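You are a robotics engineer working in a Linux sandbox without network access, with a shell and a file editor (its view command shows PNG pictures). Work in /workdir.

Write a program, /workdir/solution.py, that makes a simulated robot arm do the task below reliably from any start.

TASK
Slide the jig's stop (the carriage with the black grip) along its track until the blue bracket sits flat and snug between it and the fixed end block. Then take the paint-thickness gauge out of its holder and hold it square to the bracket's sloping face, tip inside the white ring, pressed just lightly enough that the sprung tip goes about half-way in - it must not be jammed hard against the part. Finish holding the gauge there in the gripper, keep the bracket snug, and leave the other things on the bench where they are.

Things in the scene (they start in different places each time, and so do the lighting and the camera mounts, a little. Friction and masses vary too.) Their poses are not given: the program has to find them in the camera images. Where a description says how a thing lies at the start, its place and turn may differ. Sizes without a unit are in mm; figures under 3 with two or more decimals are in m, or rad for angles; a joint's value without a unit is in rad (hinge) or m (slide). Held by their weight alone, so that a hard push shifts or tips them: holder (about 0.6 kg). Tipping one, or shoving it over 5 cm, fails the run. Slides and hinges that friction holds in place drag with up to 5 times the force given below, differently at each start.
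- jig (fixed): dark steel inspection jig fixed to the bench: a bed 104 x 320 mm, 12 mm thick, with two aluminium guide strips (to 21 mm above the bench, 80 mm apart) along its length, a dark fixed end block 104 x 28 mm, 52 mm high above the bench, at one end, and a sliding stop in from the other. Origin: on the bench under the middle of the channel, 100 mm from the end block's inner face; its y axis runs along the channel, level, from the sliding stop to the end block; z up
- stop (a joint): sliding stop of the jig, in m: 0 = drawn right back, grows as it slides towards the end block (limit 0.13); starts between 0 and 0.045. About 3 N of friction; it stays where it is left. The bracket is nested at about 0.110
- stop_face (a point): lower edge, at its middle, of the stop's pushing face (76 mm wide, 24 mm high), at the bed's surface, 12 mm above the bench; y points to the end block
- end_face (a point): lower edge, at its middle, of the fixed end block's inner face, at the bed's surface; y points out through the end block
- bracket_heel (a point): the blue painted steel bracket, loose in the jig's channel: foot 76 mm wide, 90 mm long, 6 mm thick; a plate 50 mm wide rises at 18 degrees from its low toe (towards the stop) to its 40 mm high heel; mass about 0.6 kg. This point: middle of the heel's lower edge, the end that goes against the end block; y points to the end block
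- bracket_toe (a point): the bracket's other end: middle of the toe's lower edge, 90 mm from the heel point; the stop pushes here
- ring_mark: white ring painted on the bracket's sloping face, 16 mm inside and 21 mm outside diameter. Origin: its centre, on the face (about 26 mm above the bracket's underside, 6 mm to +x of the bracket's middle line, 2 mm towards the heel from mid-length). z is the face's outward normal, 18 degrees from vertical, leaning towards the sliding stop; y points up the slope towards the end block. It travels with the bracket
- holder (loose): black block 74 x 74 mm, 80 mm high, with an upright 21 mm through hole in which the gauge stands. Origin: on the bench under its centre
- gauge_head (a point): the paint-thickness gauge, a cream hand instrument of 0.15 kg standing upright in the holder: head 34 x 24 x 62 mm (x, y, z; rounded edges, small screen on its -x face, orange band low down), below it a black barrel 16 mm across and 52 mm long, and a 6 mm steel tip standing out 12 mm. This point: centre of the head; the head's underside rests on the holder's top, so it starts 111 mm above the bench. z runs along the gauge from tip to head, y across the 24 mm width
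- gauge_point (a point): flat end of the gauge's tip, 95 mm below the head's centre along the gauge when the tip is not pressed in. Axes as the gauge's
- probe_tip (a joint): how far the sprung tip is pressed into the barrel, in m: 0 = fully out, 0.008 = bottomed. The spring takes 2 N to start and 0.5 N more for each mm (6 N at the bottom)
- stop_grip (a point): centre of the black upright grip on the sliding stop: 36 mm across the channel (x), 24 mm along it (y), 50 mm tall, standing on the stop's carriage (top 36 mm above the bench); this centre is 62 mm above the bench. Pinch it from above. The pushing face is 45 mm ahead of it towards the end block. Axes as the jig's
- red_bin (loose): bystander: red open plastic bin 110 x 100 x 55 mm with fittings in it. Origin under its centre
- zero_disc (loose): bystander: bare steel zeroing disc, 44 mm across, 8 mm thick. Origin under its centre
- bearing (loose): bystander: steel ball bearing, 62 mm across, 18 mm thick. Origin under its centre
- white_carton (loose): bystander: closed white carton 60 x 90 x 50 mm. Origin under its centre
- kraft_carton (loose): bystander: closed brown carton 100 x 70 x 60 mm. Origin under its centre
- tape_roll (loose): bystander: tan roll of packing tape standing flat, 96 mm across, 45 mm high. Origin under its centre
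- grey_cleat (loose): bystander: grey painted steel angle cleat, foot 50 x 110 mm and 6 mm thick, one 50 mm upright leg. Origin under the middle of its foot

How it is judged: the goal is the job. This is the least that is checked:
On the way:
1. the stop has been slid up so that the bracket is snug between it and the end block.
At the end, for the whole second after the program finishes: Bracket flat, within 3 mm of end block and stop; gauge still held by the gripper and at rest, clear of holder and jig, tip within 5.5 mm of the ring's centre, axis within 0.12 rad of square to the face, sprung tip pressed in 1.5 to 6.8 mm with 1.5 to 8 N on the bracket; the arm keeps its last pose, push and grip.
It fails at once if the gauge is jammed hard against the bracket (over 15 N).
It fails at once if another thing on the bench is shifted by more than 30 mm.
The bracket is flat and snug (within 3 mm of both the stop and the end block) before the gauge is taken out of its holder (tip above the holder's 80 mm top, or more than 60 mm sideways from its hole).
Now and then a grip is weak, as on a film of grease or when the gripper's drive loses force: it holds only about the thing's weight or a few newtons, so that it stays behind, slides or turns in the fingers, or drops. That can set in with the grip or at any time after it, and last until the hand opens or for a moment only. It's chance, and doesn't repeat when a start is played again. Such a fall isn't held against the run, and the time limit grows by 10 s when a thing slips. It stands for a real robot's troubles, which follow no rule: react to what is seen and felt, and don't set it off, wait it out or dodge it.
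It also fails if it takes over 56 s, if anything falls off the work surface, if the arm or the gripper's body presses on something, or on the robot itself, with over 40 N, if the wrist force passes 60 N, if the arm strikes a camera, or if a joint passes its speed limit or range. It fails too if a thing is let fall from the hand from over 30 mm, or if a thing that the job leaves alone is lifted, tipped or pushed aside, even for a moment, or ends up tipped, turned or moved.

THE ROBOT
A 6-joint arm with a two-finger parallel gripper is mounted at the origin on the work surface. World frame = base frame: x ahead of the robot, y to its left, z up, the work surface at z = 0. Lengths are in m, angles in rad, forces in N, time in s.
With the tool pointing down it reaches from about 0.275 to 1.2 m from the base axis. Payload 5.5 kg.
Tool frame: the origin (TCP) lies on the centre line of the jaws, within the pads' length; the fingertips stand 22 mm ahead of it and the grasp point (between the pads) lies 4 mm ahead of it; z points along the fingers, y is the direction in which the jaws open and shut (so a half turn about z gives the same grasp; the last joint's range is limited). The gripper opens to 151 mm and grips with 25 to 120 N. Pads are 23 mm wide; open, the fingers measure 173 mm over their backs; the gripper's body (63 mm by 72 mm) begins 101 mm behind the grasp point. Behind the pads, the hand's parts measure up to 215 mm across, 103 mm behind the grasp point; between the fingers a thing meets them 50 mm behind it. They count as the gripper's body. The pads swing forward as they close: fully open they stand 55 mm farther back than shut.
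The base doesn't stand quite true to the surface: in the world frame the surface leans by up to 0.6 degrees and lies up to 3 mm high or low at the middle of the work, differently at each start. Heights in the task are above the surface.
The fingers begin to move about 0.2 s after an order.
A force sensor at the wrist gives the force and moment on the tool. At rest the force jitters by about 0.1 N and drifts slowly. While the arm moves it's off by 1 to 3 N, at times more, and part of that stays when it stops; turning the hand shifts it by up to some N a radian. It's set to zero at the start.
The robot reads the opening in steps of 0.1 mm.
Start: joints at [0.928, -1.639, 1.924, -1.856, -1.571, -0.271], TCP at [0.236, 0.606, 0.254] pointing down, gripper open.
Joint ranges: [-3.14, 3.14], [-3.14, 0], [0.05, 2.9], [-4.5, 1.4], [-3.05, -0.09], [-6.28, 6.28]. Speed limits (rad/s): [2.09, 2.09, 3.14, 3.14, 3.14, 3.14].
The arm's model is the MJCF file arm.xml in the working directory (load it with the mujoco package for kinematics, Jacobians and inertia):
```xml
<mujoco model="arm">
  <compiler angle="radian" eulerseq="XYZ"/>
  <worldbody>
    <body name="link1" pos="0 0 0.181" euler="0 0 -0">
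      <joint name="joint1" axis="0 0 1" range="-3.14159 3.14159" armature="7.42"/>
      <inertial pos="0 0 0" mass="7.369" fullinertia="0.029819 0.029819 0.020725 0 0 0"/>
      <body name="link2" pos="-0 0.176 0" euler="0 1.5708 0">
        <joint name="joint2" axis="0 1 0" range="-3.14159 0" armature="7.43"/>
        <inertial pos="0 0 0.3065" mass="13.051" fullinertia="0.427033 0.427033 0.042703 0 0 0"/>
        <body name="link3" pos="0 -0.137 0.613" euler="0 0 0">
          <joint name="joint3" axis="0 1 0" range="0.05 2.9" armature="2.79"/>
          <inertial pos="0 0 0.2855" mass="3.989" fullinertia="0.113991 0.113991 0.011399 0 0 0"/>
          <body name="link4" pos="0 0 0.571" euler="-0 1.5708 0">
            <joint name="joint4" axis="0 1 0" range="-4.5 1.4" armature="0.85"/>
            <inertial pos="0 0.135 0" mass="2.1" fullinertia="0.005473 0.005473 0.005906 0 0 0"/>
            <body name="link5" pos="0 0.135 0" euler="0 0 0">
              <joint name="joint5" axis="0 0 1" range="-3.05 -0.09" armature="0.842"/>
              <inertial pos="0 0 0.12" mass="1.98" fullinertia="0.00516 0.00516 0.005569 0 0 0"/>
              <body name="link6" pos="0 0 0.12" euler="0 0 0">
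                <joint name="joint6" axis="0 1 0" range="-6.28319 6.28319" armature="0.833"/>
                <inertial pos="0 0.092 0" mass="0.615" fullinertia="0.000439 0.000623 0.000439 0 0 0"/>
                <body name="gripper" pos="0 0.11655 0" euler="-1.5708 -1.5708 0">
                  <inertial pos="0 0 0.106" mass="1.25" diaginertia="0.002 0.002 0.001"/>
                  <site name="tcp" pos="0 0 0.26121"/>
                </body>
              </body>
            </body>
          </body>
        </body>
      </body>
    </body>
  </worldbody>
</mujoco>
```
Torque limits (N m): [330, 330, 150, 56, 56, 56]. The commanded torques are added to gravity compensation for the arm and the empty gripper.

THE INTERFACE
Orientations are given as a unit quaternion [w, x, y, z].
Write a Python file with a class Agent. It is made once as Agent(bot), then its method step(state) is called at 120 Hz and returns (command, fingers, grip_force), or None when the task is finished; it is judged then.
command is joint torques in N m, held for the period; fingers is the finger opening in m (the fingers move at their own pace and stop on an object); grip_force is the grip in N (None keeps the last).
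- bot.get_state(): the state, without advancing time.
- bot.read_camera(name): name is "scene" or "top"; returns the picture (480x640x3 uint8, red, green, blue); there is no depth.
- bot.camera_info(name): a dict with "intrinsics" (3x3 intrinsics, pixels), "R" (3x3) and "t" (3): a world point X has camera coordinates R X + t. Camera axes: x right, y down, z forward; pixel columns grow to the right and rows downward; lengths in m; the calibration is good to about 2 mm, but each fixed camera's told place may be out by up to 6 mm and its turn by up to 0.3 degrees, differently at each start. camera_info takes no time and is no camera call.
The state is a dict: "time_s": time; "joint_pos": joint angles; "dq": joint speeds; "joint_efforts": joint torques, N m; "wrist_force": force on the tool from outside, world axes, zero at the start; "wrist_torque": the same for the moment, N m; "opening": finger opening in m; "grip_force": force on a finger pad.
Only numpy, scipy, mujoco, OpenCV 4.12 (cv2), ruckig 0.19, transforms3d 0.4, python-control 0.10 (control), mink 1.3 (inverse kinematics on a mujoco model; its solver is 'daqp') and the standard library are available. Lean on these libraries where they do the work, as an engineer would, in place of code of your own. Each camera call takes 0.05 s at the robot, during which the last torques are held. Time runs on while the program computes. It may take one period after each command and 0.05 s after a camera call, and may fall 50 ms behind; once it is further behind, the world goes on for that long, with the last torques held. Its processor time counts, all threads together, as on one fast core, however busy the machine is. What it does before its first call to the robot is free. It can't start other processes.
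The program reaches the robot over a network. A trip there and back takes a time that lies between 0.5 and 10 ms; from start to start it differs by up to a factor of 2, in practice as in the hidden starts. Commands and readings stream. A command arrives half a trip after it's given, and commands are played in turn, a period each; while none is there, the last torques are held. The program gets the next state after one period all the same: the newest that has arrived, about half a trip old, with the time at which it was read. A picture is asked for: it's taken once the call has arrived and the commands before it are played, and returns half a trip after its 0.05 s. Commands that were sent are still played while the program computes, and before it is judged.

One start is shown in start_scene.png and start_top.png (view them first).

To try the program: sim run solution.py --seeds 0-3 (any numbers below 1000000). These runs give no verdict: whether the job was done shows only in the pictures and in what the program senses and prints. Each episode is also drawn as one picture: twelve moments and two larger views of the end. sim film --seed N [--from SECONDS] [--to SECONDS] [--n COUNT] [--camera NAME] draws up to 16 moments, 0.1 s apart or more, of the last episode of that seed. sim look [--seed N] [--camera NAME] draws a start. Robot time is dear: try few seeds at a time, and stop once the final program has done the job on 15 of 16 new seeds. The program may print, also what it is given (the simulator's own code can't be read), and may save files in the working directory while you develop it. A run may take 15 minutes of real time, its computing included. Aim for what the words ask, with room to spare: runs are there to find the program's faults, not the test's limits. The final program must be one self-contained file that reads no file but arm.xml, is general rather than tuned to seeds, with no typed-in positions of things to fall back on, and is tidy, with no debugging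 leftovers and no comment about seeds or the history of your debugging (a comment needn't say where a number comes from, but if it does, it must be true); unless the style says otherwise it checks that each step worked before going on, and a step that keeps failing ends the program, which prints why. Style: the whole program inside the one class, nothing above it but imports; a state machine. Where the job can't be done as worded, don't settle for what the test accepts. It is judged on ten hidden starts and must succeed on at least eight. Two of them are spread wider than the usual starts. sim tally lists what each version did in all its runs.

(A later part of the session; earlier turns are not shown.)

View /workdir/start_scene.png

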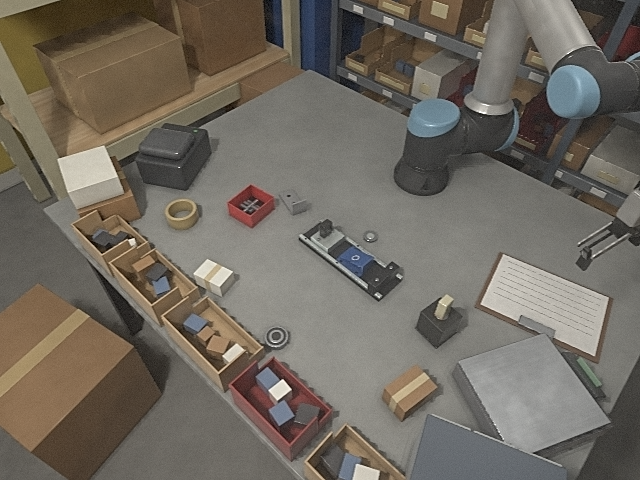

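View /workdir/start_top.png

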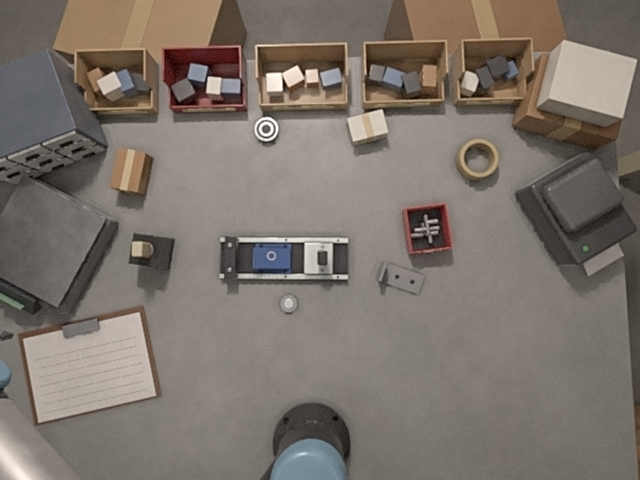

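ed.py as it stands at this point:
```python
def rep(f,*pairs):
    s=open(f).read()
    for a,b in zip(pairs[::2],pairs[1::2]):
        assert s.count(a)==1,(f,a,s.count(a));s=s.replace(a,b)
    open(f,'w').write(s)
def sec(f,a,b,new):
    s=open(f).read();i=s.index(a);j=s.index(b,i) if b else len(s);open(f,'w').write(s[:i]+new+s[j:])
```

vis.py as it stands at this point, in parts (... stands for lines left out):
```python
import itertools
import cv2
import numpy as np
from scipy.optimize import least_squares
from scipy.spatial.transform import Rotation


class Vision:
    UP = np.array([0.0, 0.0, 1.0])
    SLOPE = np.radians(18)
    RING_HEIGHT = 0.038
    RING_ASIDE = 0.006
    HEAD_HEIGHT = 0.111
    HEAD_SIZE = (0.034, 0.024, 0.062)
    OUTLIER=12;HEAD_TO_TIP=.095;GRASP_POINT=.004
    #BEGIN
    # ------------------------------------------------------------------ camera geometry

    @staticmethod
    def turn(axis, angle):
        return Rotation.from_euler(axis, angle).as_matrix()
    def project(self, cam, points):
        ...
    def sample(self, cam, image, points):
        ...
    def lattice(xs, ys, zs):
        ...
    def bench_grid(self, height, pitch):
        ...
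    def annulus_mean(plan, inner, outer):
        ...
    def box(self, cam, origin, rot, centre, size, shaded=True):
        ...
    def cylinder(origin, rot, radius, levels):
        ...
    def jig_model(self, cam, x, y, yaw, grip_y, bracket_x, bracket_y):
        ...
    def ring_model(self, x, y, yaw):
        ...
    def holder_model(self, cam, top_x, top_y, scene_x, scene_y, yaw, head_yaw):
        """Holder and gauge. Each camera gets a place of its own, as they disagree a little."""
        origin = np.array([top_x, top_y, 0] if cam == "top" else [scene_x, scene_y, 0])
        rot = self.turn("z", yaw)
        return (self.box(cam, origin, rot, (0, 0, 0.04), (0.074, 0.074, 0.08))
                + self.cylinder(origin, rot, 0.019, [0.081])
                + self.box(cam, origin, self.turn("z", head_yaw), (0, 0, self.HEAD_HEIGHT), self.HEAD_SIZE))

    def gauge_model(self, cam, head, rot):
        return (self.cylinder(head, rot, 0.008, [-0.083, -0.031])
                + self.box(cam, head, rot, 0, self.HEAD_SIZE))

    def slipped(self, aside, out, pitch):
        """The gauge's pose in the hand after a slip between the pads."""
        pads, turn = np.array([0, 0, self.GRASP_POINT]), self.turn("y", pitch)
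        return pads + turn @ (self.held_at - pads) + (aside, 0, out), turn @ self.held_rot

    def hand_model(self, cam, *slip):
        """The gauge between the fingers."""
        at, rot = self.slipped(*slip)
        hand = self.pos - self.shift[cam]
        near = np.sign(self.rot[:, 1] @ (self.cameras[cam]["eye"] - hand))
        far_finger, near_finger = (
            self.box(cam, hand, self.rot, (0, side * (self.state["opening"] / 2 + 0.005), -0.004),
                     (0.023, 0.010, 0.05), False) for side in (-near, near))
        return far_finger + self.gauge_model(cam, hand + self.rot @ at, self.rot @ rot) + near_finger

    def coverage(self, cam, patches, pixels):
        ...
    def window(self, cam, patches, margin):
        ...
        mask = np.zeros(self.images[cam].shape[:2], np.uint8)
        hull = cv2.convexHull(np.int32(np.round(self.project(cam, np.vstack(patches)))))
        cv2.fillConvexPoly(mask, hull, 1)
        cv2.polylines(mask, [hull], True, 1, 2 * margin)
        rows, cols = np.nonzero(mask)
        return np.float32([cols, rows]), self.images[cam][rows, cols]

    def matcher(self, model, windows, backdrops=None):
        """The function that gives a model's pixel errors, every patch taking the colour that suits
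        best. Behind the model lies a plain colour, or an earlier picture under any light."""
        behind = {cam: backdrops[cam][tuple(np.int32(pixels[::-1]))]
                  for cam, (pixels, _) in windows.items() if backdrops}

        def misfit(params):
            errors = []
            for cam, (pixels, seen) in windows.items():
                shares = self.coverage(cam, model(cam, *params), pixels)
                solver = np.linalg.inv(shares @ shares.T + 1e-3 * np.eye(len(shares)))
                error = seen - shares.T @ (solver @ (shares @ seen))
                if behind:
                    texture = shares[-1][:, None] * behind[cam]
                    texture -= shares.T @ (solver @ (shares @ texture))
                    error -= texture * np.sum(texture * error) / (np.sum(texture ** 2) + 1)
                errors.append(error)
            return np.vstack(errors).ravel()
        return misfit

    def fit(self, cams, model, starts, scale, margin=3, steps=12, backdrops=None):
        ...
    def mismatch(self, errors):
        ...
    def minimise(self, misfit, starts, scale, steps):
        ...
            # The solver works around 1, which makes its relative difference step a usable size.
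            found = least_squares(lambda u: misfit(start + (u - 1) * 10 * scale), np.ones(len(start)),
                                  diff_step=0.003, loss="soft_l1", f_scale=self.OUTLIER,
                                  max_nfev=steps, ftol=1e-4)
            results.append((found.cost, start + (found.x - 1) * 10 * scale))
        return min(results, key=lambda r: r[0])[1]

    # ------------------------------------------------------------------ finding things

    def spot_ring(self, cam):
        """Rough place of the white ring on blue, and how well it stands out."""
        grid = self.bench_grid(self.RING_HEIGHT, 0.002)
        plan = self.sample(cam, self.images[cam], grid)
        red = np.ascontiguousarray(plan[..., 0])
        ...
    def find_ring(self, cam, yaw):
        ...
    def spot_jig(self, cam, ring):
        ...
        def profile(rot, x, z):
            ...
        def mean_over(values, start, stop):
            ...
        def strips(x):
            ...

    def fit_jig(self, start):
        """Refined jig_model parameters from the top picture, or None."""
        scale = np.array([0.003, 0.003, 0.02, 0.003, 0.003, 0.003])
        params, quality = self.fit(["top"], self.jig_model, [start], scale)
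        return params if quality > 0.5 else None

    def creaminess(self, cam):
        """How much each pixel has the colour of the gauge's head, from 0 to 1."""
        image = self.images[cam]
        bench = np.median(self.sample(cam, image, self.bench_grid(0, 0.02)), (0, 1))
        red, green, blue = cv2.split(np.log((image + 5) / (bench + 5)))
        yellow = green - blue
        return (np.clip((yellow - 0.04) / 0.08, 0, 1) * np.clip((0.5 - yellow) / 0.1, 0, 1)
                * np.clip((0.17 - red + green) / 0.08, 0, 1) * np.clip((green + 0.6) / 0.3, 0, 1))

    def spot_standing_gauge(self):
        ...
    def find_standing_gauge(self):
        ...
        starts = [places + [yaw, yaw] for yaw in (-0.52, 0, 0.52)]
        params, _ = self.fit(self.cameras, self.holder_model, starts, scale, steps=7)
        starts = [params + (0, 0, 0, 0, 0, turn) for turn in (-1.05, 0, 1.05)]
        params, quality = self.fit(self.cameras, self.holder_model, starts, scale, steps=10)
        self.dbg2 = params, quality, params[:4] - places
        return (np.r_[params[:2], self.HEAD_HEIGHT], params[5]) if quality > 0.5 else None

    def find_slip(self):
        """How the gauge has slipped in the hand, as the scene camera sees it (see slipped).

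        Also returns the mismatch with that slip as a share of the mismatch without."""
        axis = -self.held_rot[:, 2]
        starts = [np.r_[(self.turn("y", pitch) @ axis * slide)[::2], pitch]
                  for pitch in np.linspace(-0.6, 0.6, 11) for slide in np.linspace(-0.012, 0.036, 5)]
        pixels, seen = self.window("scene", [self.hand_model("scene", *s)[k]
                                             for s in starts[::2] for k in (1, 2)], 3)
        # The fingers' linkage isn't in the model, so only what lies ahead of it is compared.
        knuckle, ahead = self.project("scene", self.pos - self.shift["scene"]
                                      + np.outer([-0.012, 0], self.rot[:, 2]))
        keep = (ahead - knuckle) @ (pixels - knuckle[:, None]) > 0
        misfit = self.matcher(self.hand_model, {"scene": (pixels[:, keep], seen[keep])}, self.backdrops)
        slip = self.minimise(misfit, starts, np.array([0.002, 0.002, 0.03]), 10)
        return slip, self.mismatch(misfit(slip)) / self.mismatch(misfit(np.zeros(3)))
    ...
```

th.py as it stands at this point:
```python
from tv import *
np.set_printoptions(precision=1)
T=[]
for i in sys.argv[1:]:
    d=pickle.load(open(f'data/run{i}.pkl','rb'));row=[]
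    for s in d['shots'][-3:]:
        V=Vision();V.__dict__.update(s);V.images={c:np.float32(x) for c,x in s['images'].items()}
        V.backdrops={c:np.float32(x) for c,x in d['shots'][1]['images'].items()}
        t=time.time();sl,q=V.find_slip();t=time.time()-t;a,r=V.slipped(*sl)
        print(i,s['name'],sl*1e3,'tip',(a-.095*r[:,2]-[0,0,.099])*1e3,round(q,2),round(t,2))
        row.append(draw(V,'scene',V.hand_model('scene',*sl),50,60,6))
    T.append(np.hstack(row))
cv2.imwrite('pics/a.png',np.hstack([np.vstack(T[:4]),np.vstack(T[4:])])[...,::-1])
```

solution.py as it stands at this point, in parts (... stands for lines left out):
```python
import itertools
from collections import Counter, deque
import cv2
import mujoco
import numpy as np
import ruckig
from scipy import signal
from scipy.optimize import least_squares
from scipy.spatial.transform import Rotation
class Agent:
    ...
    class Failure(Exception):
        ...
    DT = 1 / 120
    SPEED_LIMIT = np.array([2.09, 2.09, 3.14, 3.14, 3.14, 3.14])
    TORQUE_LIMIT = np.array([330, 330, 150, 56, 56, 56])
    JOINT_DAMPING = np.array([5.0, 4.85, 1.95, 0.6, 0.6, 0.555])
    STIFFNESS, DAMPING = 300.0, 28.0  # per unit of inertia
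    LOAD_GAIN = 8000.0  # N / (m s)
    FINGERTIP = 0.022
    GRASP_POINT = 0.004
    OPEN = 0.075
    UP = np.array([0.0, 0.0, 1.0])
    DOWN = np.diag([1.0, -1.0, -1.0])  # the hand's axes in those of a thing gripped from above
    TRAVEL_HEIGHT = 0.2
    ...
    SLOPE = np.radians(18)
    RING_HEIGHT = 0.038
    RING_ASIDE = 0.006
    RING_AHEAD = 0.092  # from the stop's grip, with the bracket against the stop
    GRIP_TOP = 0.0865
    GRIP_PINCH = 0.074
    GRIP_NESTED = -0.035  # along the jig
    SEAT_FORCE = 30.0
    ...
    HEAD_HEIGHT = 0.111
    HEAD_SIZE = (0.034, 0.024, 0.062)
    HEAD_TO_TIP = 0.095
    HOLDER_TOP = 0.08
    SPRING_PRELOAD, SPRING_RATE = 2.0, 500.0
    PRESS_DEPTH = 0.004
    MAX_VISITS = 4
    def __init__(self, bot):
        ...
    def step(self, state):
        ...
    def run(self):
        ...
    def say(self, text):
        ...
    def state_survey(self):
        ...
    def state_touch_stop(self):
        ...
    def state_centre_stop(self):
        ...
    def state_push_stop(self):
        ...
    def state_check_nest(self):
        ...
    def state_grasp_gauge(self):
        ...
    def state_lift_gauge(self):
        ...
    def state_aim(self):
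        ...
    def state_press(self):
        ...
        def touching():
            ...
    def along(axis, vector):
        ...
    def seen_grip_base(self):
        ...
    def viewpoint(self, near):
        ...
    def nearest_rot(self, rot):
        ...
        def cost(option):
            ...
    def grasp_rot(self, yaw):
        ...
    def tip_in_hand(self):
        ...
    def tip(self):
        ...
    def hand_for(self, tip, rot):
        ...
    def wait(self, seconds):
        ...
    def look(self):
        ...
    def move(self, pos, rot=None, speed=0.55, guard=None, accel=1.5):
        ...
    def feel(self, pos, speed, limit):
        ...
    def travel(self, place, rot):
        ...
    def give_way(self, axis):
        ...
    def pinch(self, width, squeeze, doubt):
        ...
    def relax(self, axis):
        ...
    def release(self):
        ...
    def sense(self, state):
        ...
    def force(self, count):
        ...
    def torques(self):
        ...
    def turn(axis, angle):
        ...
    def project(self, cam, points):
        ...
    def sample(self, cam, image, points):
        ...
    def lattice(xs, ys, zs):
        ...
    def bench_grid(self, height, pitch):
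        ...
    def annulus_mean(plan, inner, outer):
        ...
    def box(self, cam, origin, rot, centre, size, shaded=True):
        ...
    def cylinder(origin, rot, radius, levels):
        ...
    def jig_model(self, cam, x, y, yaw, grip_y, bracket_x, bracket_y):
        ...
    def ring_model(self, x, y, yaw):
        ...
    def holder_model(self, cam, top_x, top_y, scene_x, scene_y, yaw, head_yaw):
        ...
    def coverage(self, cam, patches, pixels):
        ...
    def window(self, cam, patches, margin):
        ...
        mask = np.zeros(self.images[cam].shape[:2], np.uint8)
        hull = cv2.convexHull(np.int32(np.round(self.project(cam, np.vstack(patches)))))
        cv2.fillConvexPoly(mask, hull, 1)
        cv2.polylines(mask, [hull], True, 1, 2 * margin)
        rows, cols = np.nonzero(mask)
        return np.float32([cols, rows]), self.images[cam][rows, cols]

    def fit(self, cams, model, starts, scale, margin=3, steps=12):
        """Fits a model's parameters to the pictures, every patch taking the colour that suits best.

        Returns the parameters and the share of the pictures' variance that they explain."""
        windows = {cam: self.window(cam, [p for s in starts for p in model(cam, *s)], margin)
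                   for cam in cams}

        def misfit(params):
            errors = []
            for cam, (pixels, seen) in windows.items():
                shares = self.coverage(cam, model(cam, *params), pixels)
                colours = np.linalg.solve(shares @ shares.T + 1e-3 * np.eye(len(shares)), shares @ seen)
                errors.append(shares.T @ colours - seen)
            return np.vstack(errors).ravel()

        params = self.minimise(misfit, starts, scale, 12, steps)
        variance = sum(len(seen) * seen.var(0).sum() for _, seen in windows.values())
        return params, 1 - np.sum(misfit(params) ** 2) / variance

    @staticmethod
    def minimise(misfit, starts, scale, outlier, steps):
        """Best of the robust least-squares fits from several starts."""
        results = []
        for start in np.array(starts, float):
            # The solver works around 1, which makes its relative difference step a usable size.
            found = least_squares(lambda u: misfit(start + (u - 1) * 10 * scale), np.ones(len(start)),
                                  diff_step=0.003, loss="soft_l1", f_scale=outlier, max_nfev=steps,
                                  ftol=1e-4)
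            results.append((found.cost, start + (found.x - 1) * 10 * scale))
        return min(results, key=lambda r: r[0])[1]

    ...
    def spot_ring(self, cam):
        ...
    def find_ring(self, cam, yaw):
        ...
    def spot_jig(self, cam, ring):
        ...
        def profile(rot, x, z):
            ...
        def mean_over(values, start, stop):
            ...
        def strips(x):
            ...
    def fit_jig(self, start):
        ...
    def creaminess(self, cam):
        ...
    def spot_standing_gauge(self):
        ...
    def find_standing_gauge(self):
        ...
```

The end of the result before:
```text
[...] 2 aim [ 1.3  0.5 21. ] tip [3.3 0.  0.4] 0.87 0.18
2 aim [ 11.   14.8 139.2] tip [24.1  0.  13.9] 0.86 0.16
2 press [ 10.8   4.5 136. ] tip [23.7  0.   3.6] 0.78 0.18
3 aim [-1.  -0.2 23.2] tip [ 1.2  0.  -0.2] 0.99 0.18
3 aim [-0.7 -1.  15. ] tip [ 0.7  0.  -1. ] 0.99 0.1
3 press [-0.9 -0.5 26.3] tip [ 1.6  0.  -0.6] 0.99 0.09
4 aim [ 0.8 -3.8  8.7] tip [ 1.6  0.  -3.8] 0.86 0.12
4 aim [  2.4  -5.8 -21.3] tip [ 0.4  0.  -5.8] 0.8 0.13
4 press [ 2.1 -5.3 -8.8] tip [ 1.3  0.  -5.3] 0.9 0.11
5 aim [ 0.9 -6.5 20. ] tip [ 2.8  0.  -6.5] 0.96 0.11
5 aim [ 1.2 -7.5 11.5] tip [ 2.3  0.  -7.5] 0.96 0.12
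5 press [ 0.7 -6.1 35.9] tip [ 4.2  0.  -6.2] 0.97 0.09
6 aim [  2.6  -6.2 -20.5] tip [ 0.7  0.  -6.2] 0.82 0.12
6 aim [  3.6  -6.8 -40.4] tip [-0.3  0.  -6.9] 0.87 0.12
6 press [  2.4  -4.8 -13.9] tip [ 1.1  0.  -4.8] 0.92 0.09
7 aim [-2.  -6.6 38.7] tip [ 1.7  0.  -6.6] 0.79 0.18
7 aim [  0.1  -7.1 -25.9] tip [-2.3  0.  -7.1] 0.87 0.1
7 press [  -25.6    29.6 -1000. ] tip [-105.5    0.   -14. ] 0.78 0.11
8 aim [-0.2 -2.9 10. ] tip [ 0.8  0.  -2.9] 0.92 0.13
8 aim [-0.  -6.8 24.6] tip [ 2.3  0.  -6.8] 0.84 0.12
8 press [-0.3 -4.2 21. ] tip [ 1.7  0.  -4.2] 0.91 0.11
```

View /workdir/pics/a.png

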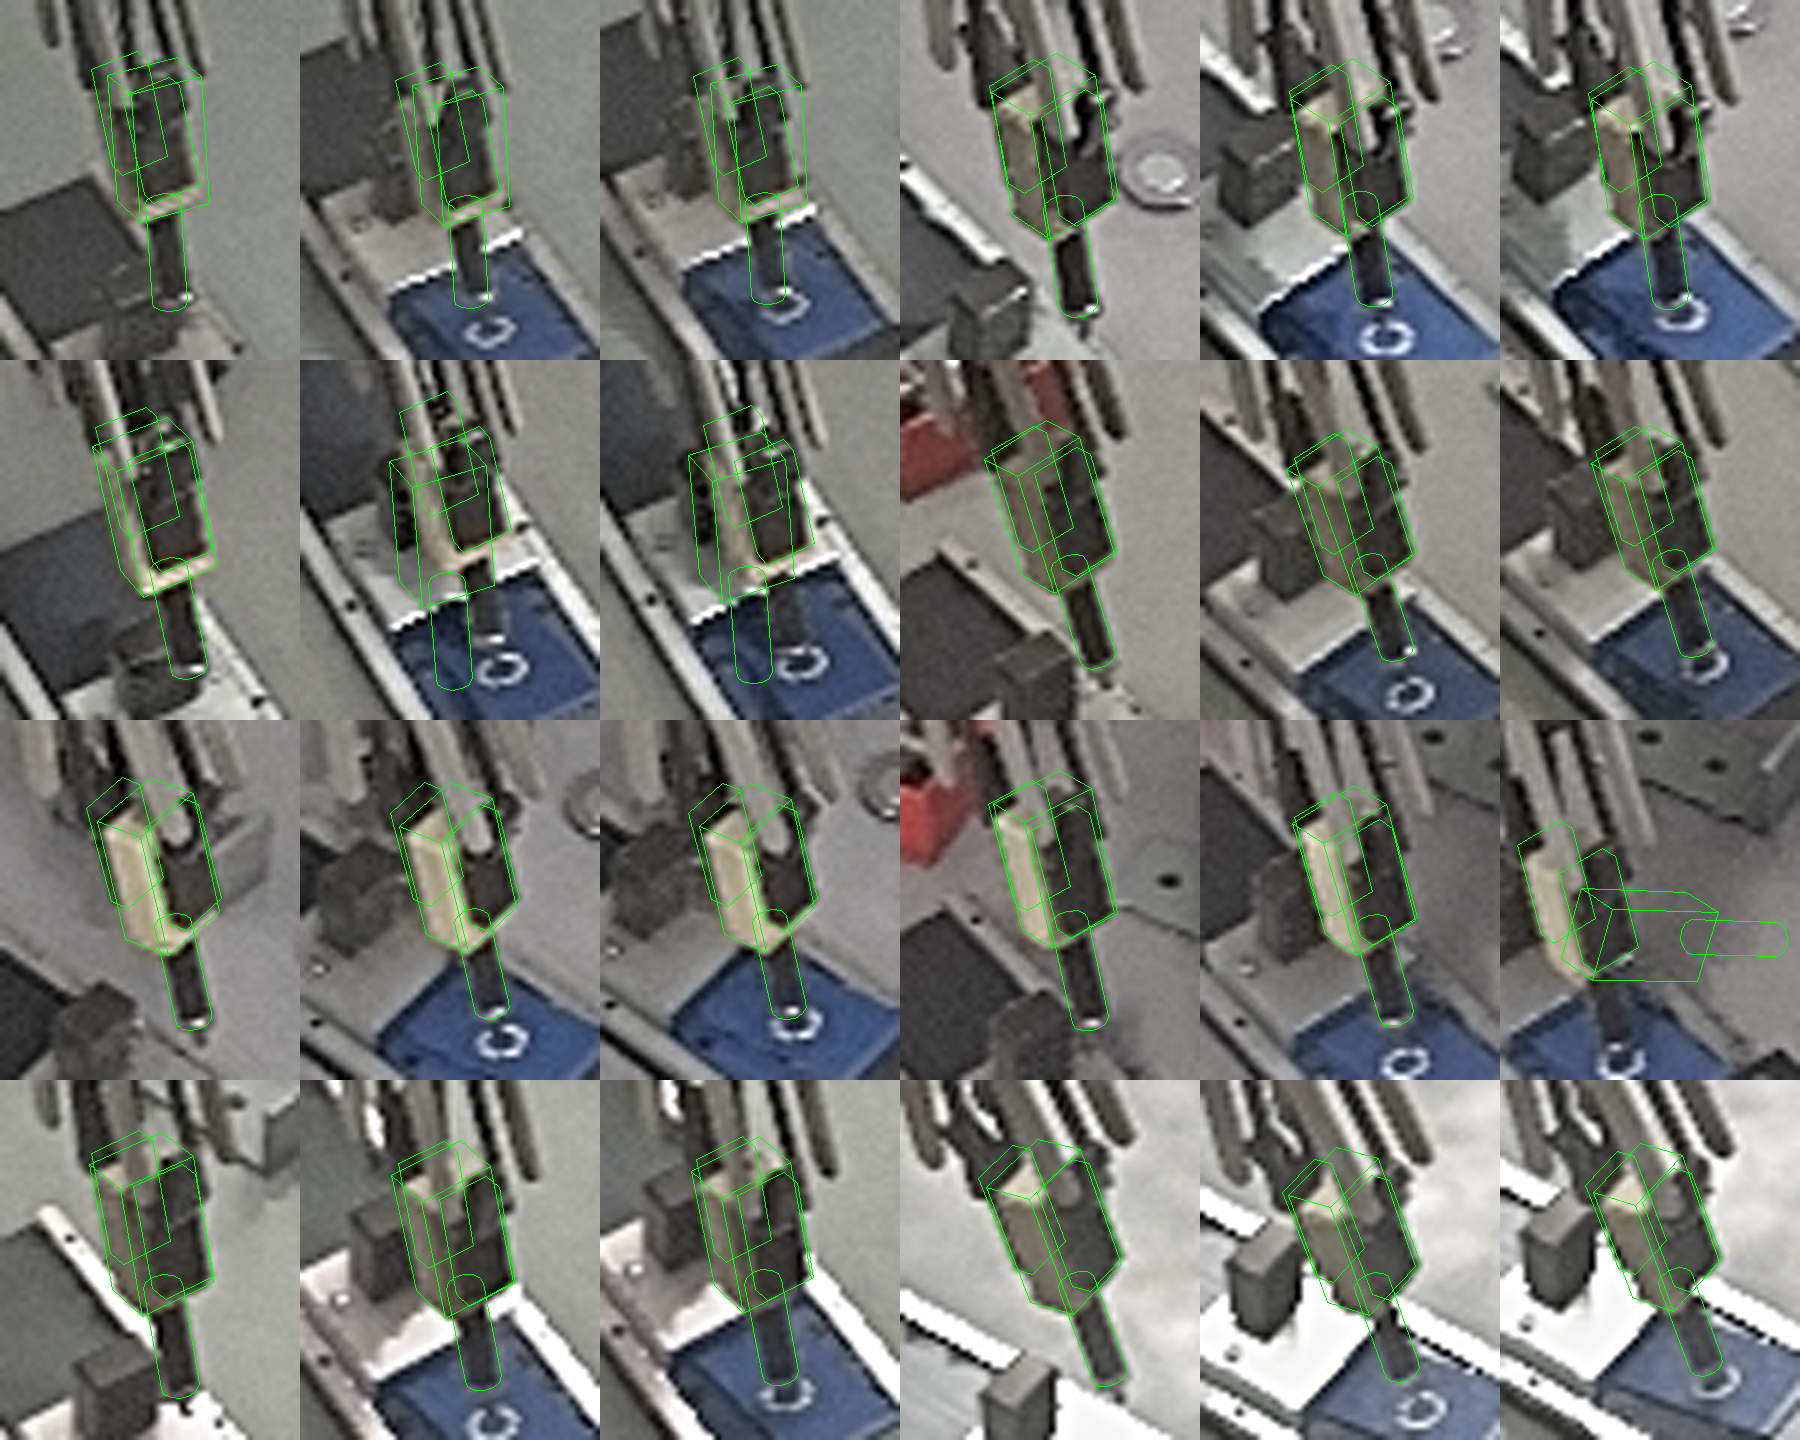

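```bash
cd /workdir; python - <<'E'
from ed import *
sec('vis.py','    def matcher(self','    # ------------------------------------------------------------------ finding','''    def fit(self, cams, model, starts, scale, margin=3, steps=12):
        """Fits a model's parameters to the pictures, every patch taking the colour that suits best.

        Returns the best fit from the starts, and the share of the pictures' variance it explains."""
        windows = {cam: self.window(cam, [p for s in starts for p in model(cam, *s)], margin)
                   for cam in cams}

        def misfit(params):
            errors = []
            for cam, (pixels, seen) in windows.items():
                shares = self.coverage(cam, model(cam, *params), pixels)
                colours = np.linalg.solve(shares @ shares.T + 1e-3 * np.eye(len(shares)), shares @ seen)
                errors.append(shares.T @ colours - seen)
            return np.vstack(errors).ravel()

        def refine(start):
            # The solver works around 1, which makes its relative difference step a usable size.
            found = least_squares(lambda u: misfit(start + (u - 1) * 10 * scale), np.ones(len(start)),
                                  diff_step=0.003, loss="soft_l1", f_scale=12, max_nfev=steps, ftol=1e-4)
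            return found.cost, start + (found.x - 1) * 10 * scale

        params = min(map(refine, np.array(starts)), key=lambda result: result[0])[1]
        variance = sum(len(seen) * seen.var(0).sum() for _, seen in windows.values())
        return params, 1 - np.sum(misfit(params) ** 2) / variance

''')
sec('vis.py','    def gauge_model','    def slipped','''    def gauge_model(self, cam, head, rot):
        """The gauge's black barrel and cream head."""
        return (self.cylinder(head, rot, 0.008, [-self.BE, -0.031])
                + self.box(cam, head, rot, 0, np.subtract(self.HEAD_SIZE, 0.001), False))

''')
sec('vis.py','    def find_slip','    #END','''    def evidence(self, cam):
        """For each pixel, from -1 to 1, how much better black and how much better the head's cream
        explain it than the empty scene does, shadowed or not."""
        def split(colours):
            log = np.log(colours + 10)
            light = log @ np.float32([1, 1, 1]) / 3
            return light, log - light[..., None]

        def cost(tint_error, light_error):
            square = np.einsum("ijk,ijk->ij", tint_error, tint_error) / 0.06 ** 2 + light_error ** 2
            return square / (square + 5)

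        light, tint = split(self.images[cam])
        empty_light, empty_tint = split(self.backdrops[cam])
        bench_light, bench_tint = split(self.bench_colour(cam))
        change = light - empty_light
        change -= np.median(change[::8, ::8])
        empty = cost(tint - empty_tint, np.abs(change) / 0.4 + np.abs(change - change.clip(-0.5, 0.1)) / 0.15)
        black = cost(tint - bench_tint, (light - bench_light + 0.65).clip(0) / 0.15)
        cream = cost(tint - bench_tint - self.CREAM_TINT, (bench_light - light - 0.5).clip(0) / 0.15)
        return np.dstack([empty - black, empty - cream])

    def support(self, cam, evidence, patches, barrel):
        """Evidence for the gauge, in pixels; barrel is its first patch's place in the model."""
        outline = self.project(cam, np.vstack(patches[barrel:barrel + 2]))
        low, high = (np.int32(np.clip(corner, 0, evidence.shape[1::-1]))
                     for corner in (outline.min(0) - 3, outline.max(0) + 4))
        pixels = np.mgrid[low[0]:high[0], low[1]:high[1]].reshape(2, -1)
        shares = self.coverage(cam, patches, np.float32(pixels))[barrel:barrel + 2]
        return np.sum(shares.T * evidence[pixels[1], pixels[0]])

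    @staticmethod
    def climb(score, starts, scale):
        """Maximises a score from the best of the starts; returns the place and the score there."""
        start = max(np.array(starts), key=score)
        simplex = np.vstack([np.zeros(len(start)), np.eye(len(start))])
        found = minimize(lambda u: -score(start + u * scale), simplex[0], method="Nelder-Mead",
                         options={"initial_simplex": simplex, "xatol": 0.05, "fatol": 0.05, "maxfev": 200})
        return start + found.x * scale, -found.fun

    def find_slip(self):
        """How the gauge has slipped in the hand, as the scene camera sees it (see slipped).

        Also returns the evidence for the gauge with that slip and without."""
        evidence = self.evidence("scene")
        score = lambda slip: self.support("scene", evidence, self.hand_model("scene", *slip), 1)
        axis = -self.held_rot[:, 2]
        starts = [np.r_[(self.turn("y", pitch) @ axis * slide)[::2], pitch]
                  for pitch in np.linspace(-0.6, 0.6, 11) for slide in np.linspace(-0.012, 0.036, 5)]
        slip, best = self.climb(score, starts, np.array([0.003, 0.004, 0.05]))
        return slip, best, score(np.zeros(3))
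''')
rep('vis.py','import least_squares','import least_squares, minimize','OUTLIER=12;','BE=.080;CREAM_TINT=np.float32([.1,.05,-.15]);',
'''        image = self.images[cam]
        bench = np.median(self.sample(cam, image, self.bench_grid(0, 0.02)), (0, 1))
        red, green, blue = cv2.split(np.log((image + 5) / (bench + 5)))''','''        red, green, blue = cv2.split(np.log((self.images[cam] + 5) / (self.bench_colour(cam) + 5)))''',
'    def creaminess','''    def bench_colour(self, cam):
        return np.median(self.sample(cam, self.images[cam], self.bench_grid(0, 0.02)), (0, 1))

    def creaminess''')
rep('th.py','sl,q=','sl,q,q0=','round(q,2)','round(q),round(q0)',"    T.append(np.hstack(row))","""    P=V.pos-V.shift['scene']+np.array([[np.sign(V.rot[0,0])*.017,0,z] for z in np.linspace(-.015,.02,8)])@V.rot.T;B=V.pos-V.shift['scene']+np.outer(np.linspace(.06,.08,5),V.rot[:,2])
    for X in(P,B):
        l=np.log(V.sample('scene',V.images['scene'],X).mean(0)+10)-np.log(V.bench_colour('scene')+10);print('      ',round(l.mean()*100),(l-l.mean())*100,end='')
    print();e=V.evidence('scene');V.images['scene']=np.dstack([e[...,1]*127+128,e[...,0]*0+60,e[...,0]*127+128]);row[1]=draw(V,'scene',V.hand_model('scene',*sl),50,60,6)
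    T.append(np.hstack(row))""")
E
python th.py 0 2 3 4 5 6 7 8
```

View /workdir/pics/a.png

```text
0 aim [ 0.9  2.3 48.3] tip [5.5 0.  2.2] 3 -6 0.11
0 aim [1.8 2.2 1.1] tip [1.9 0.  2.2] 4 -2 0.1
0 press [ 1.8  2.6 -3. ] tip [1.6 0.  2.6] -3 -9 0.09
       -21 [ 3.7  0.6 -4.3]       -75 [-4.8 -2.   6.8]
2 aim [ 2.   6.  23.6] tip [4.2 0.  6. ] 34 13 0.1
2 aim [  3.5   1.3 -25.3] tip [1.1 0.  1.3] 52 42 0.1
2 press [  3.8   1.3 -18.9] tip [2.  0.  1.3] 41 30 0.09
       -3 [ 4.1  1.7 -5.8]       -78 [-4.7 -1.5  6.2]
3 aim [  2.1   2.6 -34.8] tip [-1.2  0.   2.6] 83 77 0.09
3 aim [  4.2   1.8 -75.6] tip [-3.   0.   1.5] 67 60 0.09
3 press [  4.    1.7 -75.2] tip [-3.2  0.   1.4] 60 53 0.09
       14 [  6.5   3.6 -10.1]       -85 [-5.9 -1.5  7.4]
4 aim [-0.2 -0.7 33.9] tip [ 3.   0.  -0.7] 49 45 0.07
4 aim [ 0.9 -2.4 -0.9] tip [ 0.8  0.  -2.4] 48 46 0.06
4 press [  1.5  -3.9 -12.6] tip [ 0.3  0.  -3.9] 47 42 0.06
       -27 [ 6.   0.5 -6.5]       -88 [-6.4 -2.3  8.7]
5 aim [  9.2   7.4 559.6] tip [59.6  0.  -7.1] 24 20 0.07
5 aim [  12.7   -6.9 -195. ] tip [-5.7  0.  -8.7] 20 13 0.07
5 press [  15.3   -7.5 -198.2] tip [-3.4  0.  -9.3] 30 16 0.07
       -37 [ 6.4  2.8 -9.1]       -108 [-11.   -3.2  14.3]
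6 aim [ 0.8 -5.7  5.5] tip [ 1.3  0.  -5.7] 45 37 0.06
6 aim [  2.1  -3.3 -22.8] tip [-0.1  0.  -3.4] 34 31 0.06
6 press [  2.1  -3.1 -25. ] tip [-0.3  0.  -3.1] 32 29 0.06
       -30 [ 5.8  1.4 -7.2]       -105 [-5.3 -2.3  7.6]
7 aim [  1.4  -3.8 -17.9] tip [-0.4  0.  -3.8] 26 24 0.07
7 aim [  2.6  -2.8 -55. ] tip [-2.6  0.  -2.9] 56 51 0.07
7 press [  2.6  -3.7 -55.7] tip [-2.7  0.  -3.9] 45 38 0.07
       25 [ 3.8  2.9 -6.7]       -76 [-6.2 -1.1  7.3]
8 aim [ 0.5 -3.3 -4. ] tip [ 0.1  0.  -3.3] 60 56 0.06
8 aim [  2.1  -7.2 -24.4] tip [-0.2  0.  -7.2] 36 28 0.06
8 press [  2.4  -5.6 -37.5] tip [-1.1  0.  -5.6] 42 38 0.06
       -37 [ 5.3  1.6 -6.9]       -64 [-3.1 -1.   4.1]
```

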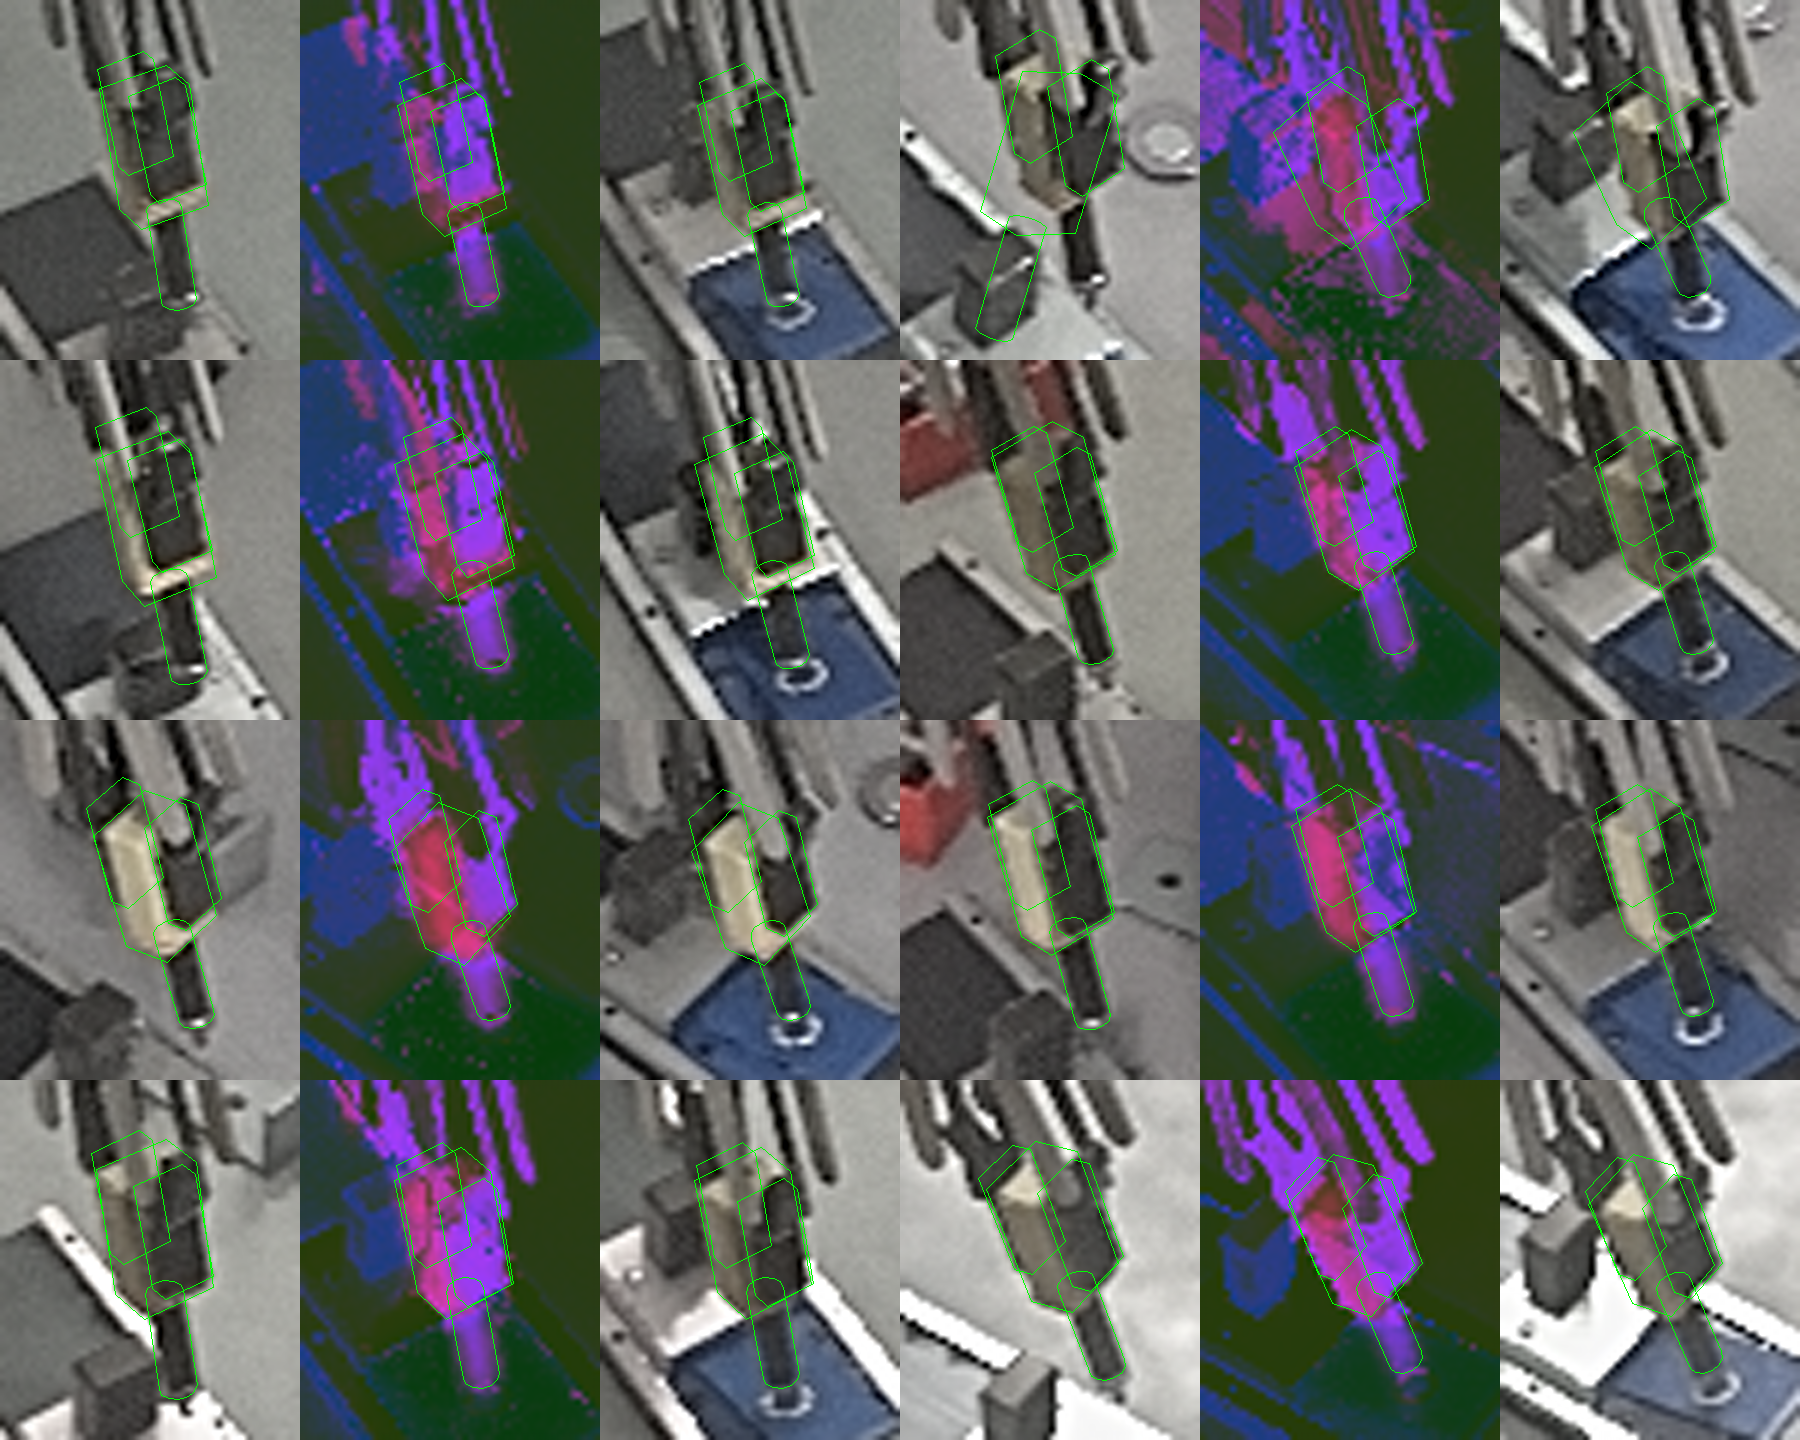

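```bash
cd /workdir; ls . data; python - <<'E'
from ed import *
rep('vis.py','CREAM_TINT=np.float32([.1,.05,-.15]);','CREAM_TINT=np.float32([.07,.03,-.1]);BLACK_TINT=np.float32([-.03,-.01,.04]);',
'np.abs(change) / 0.4 + np.abs(change - change.clip(-0.5, 0.1)) / 0.15','np.abs(change) / 0.4 + (change - 0.1).clip(0) / 0.15',
'cost(tint - bench_tint, (light','cost(tint - bench_tint - self.BLACK_TINT, (light',
'return np.dstack([empty - black, empty - cream])','return np.dstack([np.minimum(empty, cream) - black, np.minimum(empty, black) - cream])')
E
python th.py 0 2 3 4 5 6 7 8 | grep tip
```

View /workdir/pics/a.png

```text
.:
arm.xml
build.sh
cap.py
data
dev.py
ed.py
go.sh
hv.py
ident.py
last.txt
p_dev.py
p_head.py
p_motion.py
p_states.py
pg.py
pics
pid.py
pid2.py
pl.py
solution.py
start_scene.png
start_top.png
tg.py
th.py
tv.py
v.py
v2.py
vis.py

data:
id328366.pkl
id451920.pkl
run0.pkl
run1.pkl
run2.pkl
run3.pkl
run4.pkl
run5.pkl
run6.pkl
run7.pkl
run8.pkl
s0.pkl
s1.pkl
s10.pkl
s11.pkl
s2.pkl
s3.pkl
s4.pkl
s5.pkl
s6.pkl
s7.pkl
s8.pkl
s9.pkl
0 aim [ 1.9  4.  40.7] tip [5.8 0.  4. ] 4 -8 0.09
0 aim [  2.7   3.5 -15.3] tip [1.3 0.  3.5] 30 19 0.09
0 press [  3.1   3.  -21.1] tip [1.1 0.  2.9] 33 22 0.09
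2 aim [ 3.   5.8 11.3] tip [4.  0.  5.8] 48 21 0.09
2 aim [  3.6   2.8 -26.3] tip [1.1 0.  2.8] 83 67 0.08
2 press [  3.5   3.1 -18.3] tip [1.8 0.  3.1] 74 58 0.08
3 aim [  3.4   3.3 -53. ] tip [-1.6  0.   3.2] 101 89 0.08
3 aim [  4.4   2.6 -62.5] tip [-1.5  0.   2.4] 105 92 0.07
3 press [  3.5   2.9 -61.7] tip [-2.3  0.   2.7] 97 87 0.07
4 aim [ 1.4 -1.2  2.4] tip [ 1.6  0.  -1.2] 48 44 0.08
4 aim [  2.3  -1.9 -25.5] tip [-0.2  0.  -1.9] 75 70 0.08
4 press [  2.8  -4.3 -35.6] tip [-0.6  0.  -4.4] 74 65 0.08
5 aim [ 13.    1.4 504.7] tip [ 58.9   0.  -10.5] 49 34 0.08
5 aim [  4.6  -2.7 -28.5] tip [ 1.9  0.  -2.8] 63 55 0.08
5 press [  4.1  -5.4 -28.6] tip [ 1.4  0.  -5.4] 62 51 0.08
6 aim [  2.   -3.4 -21.9] tip [-0.1  0.  -3.5] 49 44 0.08
6 aim [  3.   -1.4 -37.9] tip [-0.7  0.  -1.5] 64 59 0.08
6 press [  3.3  -2.8 -44.3] tip [-0.9  0.  -2.9] 69 62 0.08
7 aim [  3.1  -3.7 -44.1] tip [-1.1  0.  -3.8] 46 38 0.09
7 aim [  3.2  -2.6 -67. ] tip [-3.1  0.  -2.8] 95 86 0.08
7 press [  3.1  -4.2 -63.9] tip [-3.   0.  -4.4] 94 81 0.08
8 aim [  0.9  -1.4 -15.7] tip [-0.6  0.  -1.4] 59 58 0.08
8 aim [  1.   -3.2 -10.2] tip [ 0.1  0.  -3.2] 47 44 0.08
8 press [  1.   -2.2 -16.4] tip [-0.6  0.  -2.2] 58 56 0.07
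```

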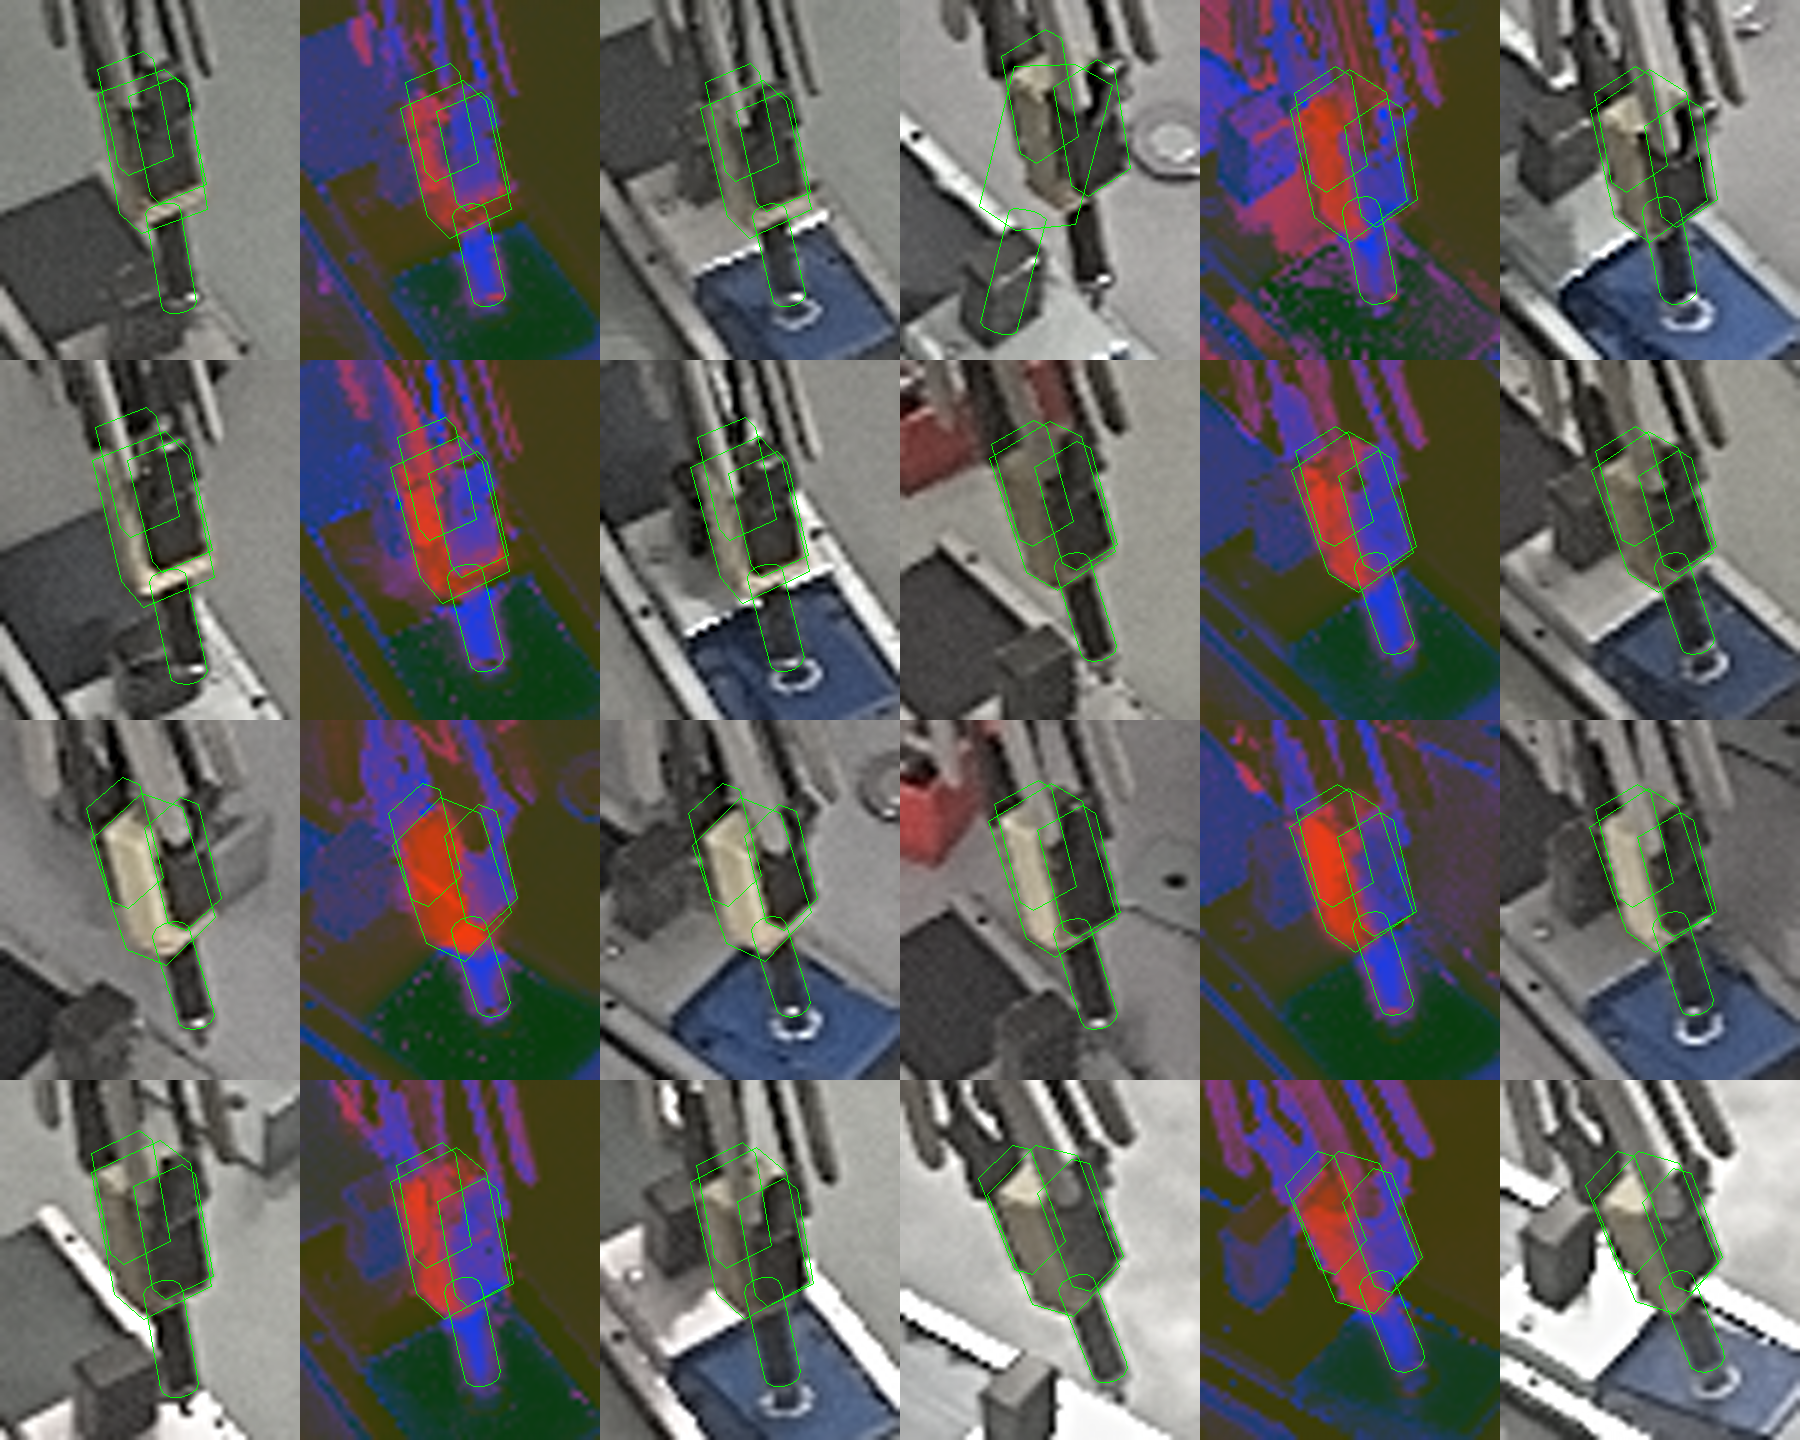

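```bash
cd /workdir; python - <<'E'
from ed import *
rep('vis.py','np.subtract(self.HEAD_SIZE, 0.001)','np.add(self.HEAD_SIZE, 0.002)',
'"""The gauge\'s black barrel and cream head."""','"""The gauge\'s black barrel, and its cream head enlarged for the cameras\' colour bleed."""',
'np.minimum(empty, black) - cream])','np.minimum(empty, black) - cream - 0.15])',
'(0.023, 0.010, 0.05)','(0.025, 0.010, 0.05)','[-self.BE, -0.031]','[-0.080, -0.031]')
E
python th.py 0 2 3 4 5 6 7 8 | grep tip | awk 'NR%3!=1'
```

```text
0 aim [ 2.   3.1 -9.6] tip [1.1 0.  3. ] -9 -16 0.06
0 press [  2.1   2.2 -11.6] tip [1.  0.  2.2] -8 -14 0.06
2 aim [  2.7   2.1 -18.9] tip [0.9 0.  2. ] 41 32 0.08
2 press [  2.7   1.4 -10.4] tip [1.7 0.  1.4] 31 22 0.06
3 aim [  1.9   2.  -31.6] tip [-1.1  0.   1.9] 59 55 0.06
3 press [  1.1   1.3 -28.7] tip [-1.6  0.   1.3] 49 47 0.06
4 aim [  1.4  -2.8 -20.1] tip [-0.6  0.  -2.8] 24 21 0.07
4 press [  1.4  -5.3 -20.9] tip [-0.6  0.  -5.3] 23 13 0.07
5 aim [ 2.9 -2.9 -3.9] tip [ 2.6  0.  -2.9] 15 10 0.06
5 press [  2.7  -6.1 -16.8] tip [ 1.1  0.  -6.1] 14 4 0.06
6 aim [  1.8  -1.6 -28.7] tip [-0.9  0.  -1.6] 20 18 0.06
6 press [  1.9  -3.5 -29.5] tip [-0.9  0.  -3.5] 22 17 0.07
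7 aim [  2.1  -3.2 -55.2] tip [-3.2  0.  -3.3] 49 43 0.06
7 press [  2.1  -4.7 -58.8] tip [-3.5  0.  -4.8] 47 36 0.06
8 aim [-0.8 -3.7 13.2] tip [ 0.5  0.  -3.7] -1 -6 0.06
8 press [-0.8 -3.3  3.1] tip [-0.5  0.  -3.3] 10 5 0.06
```

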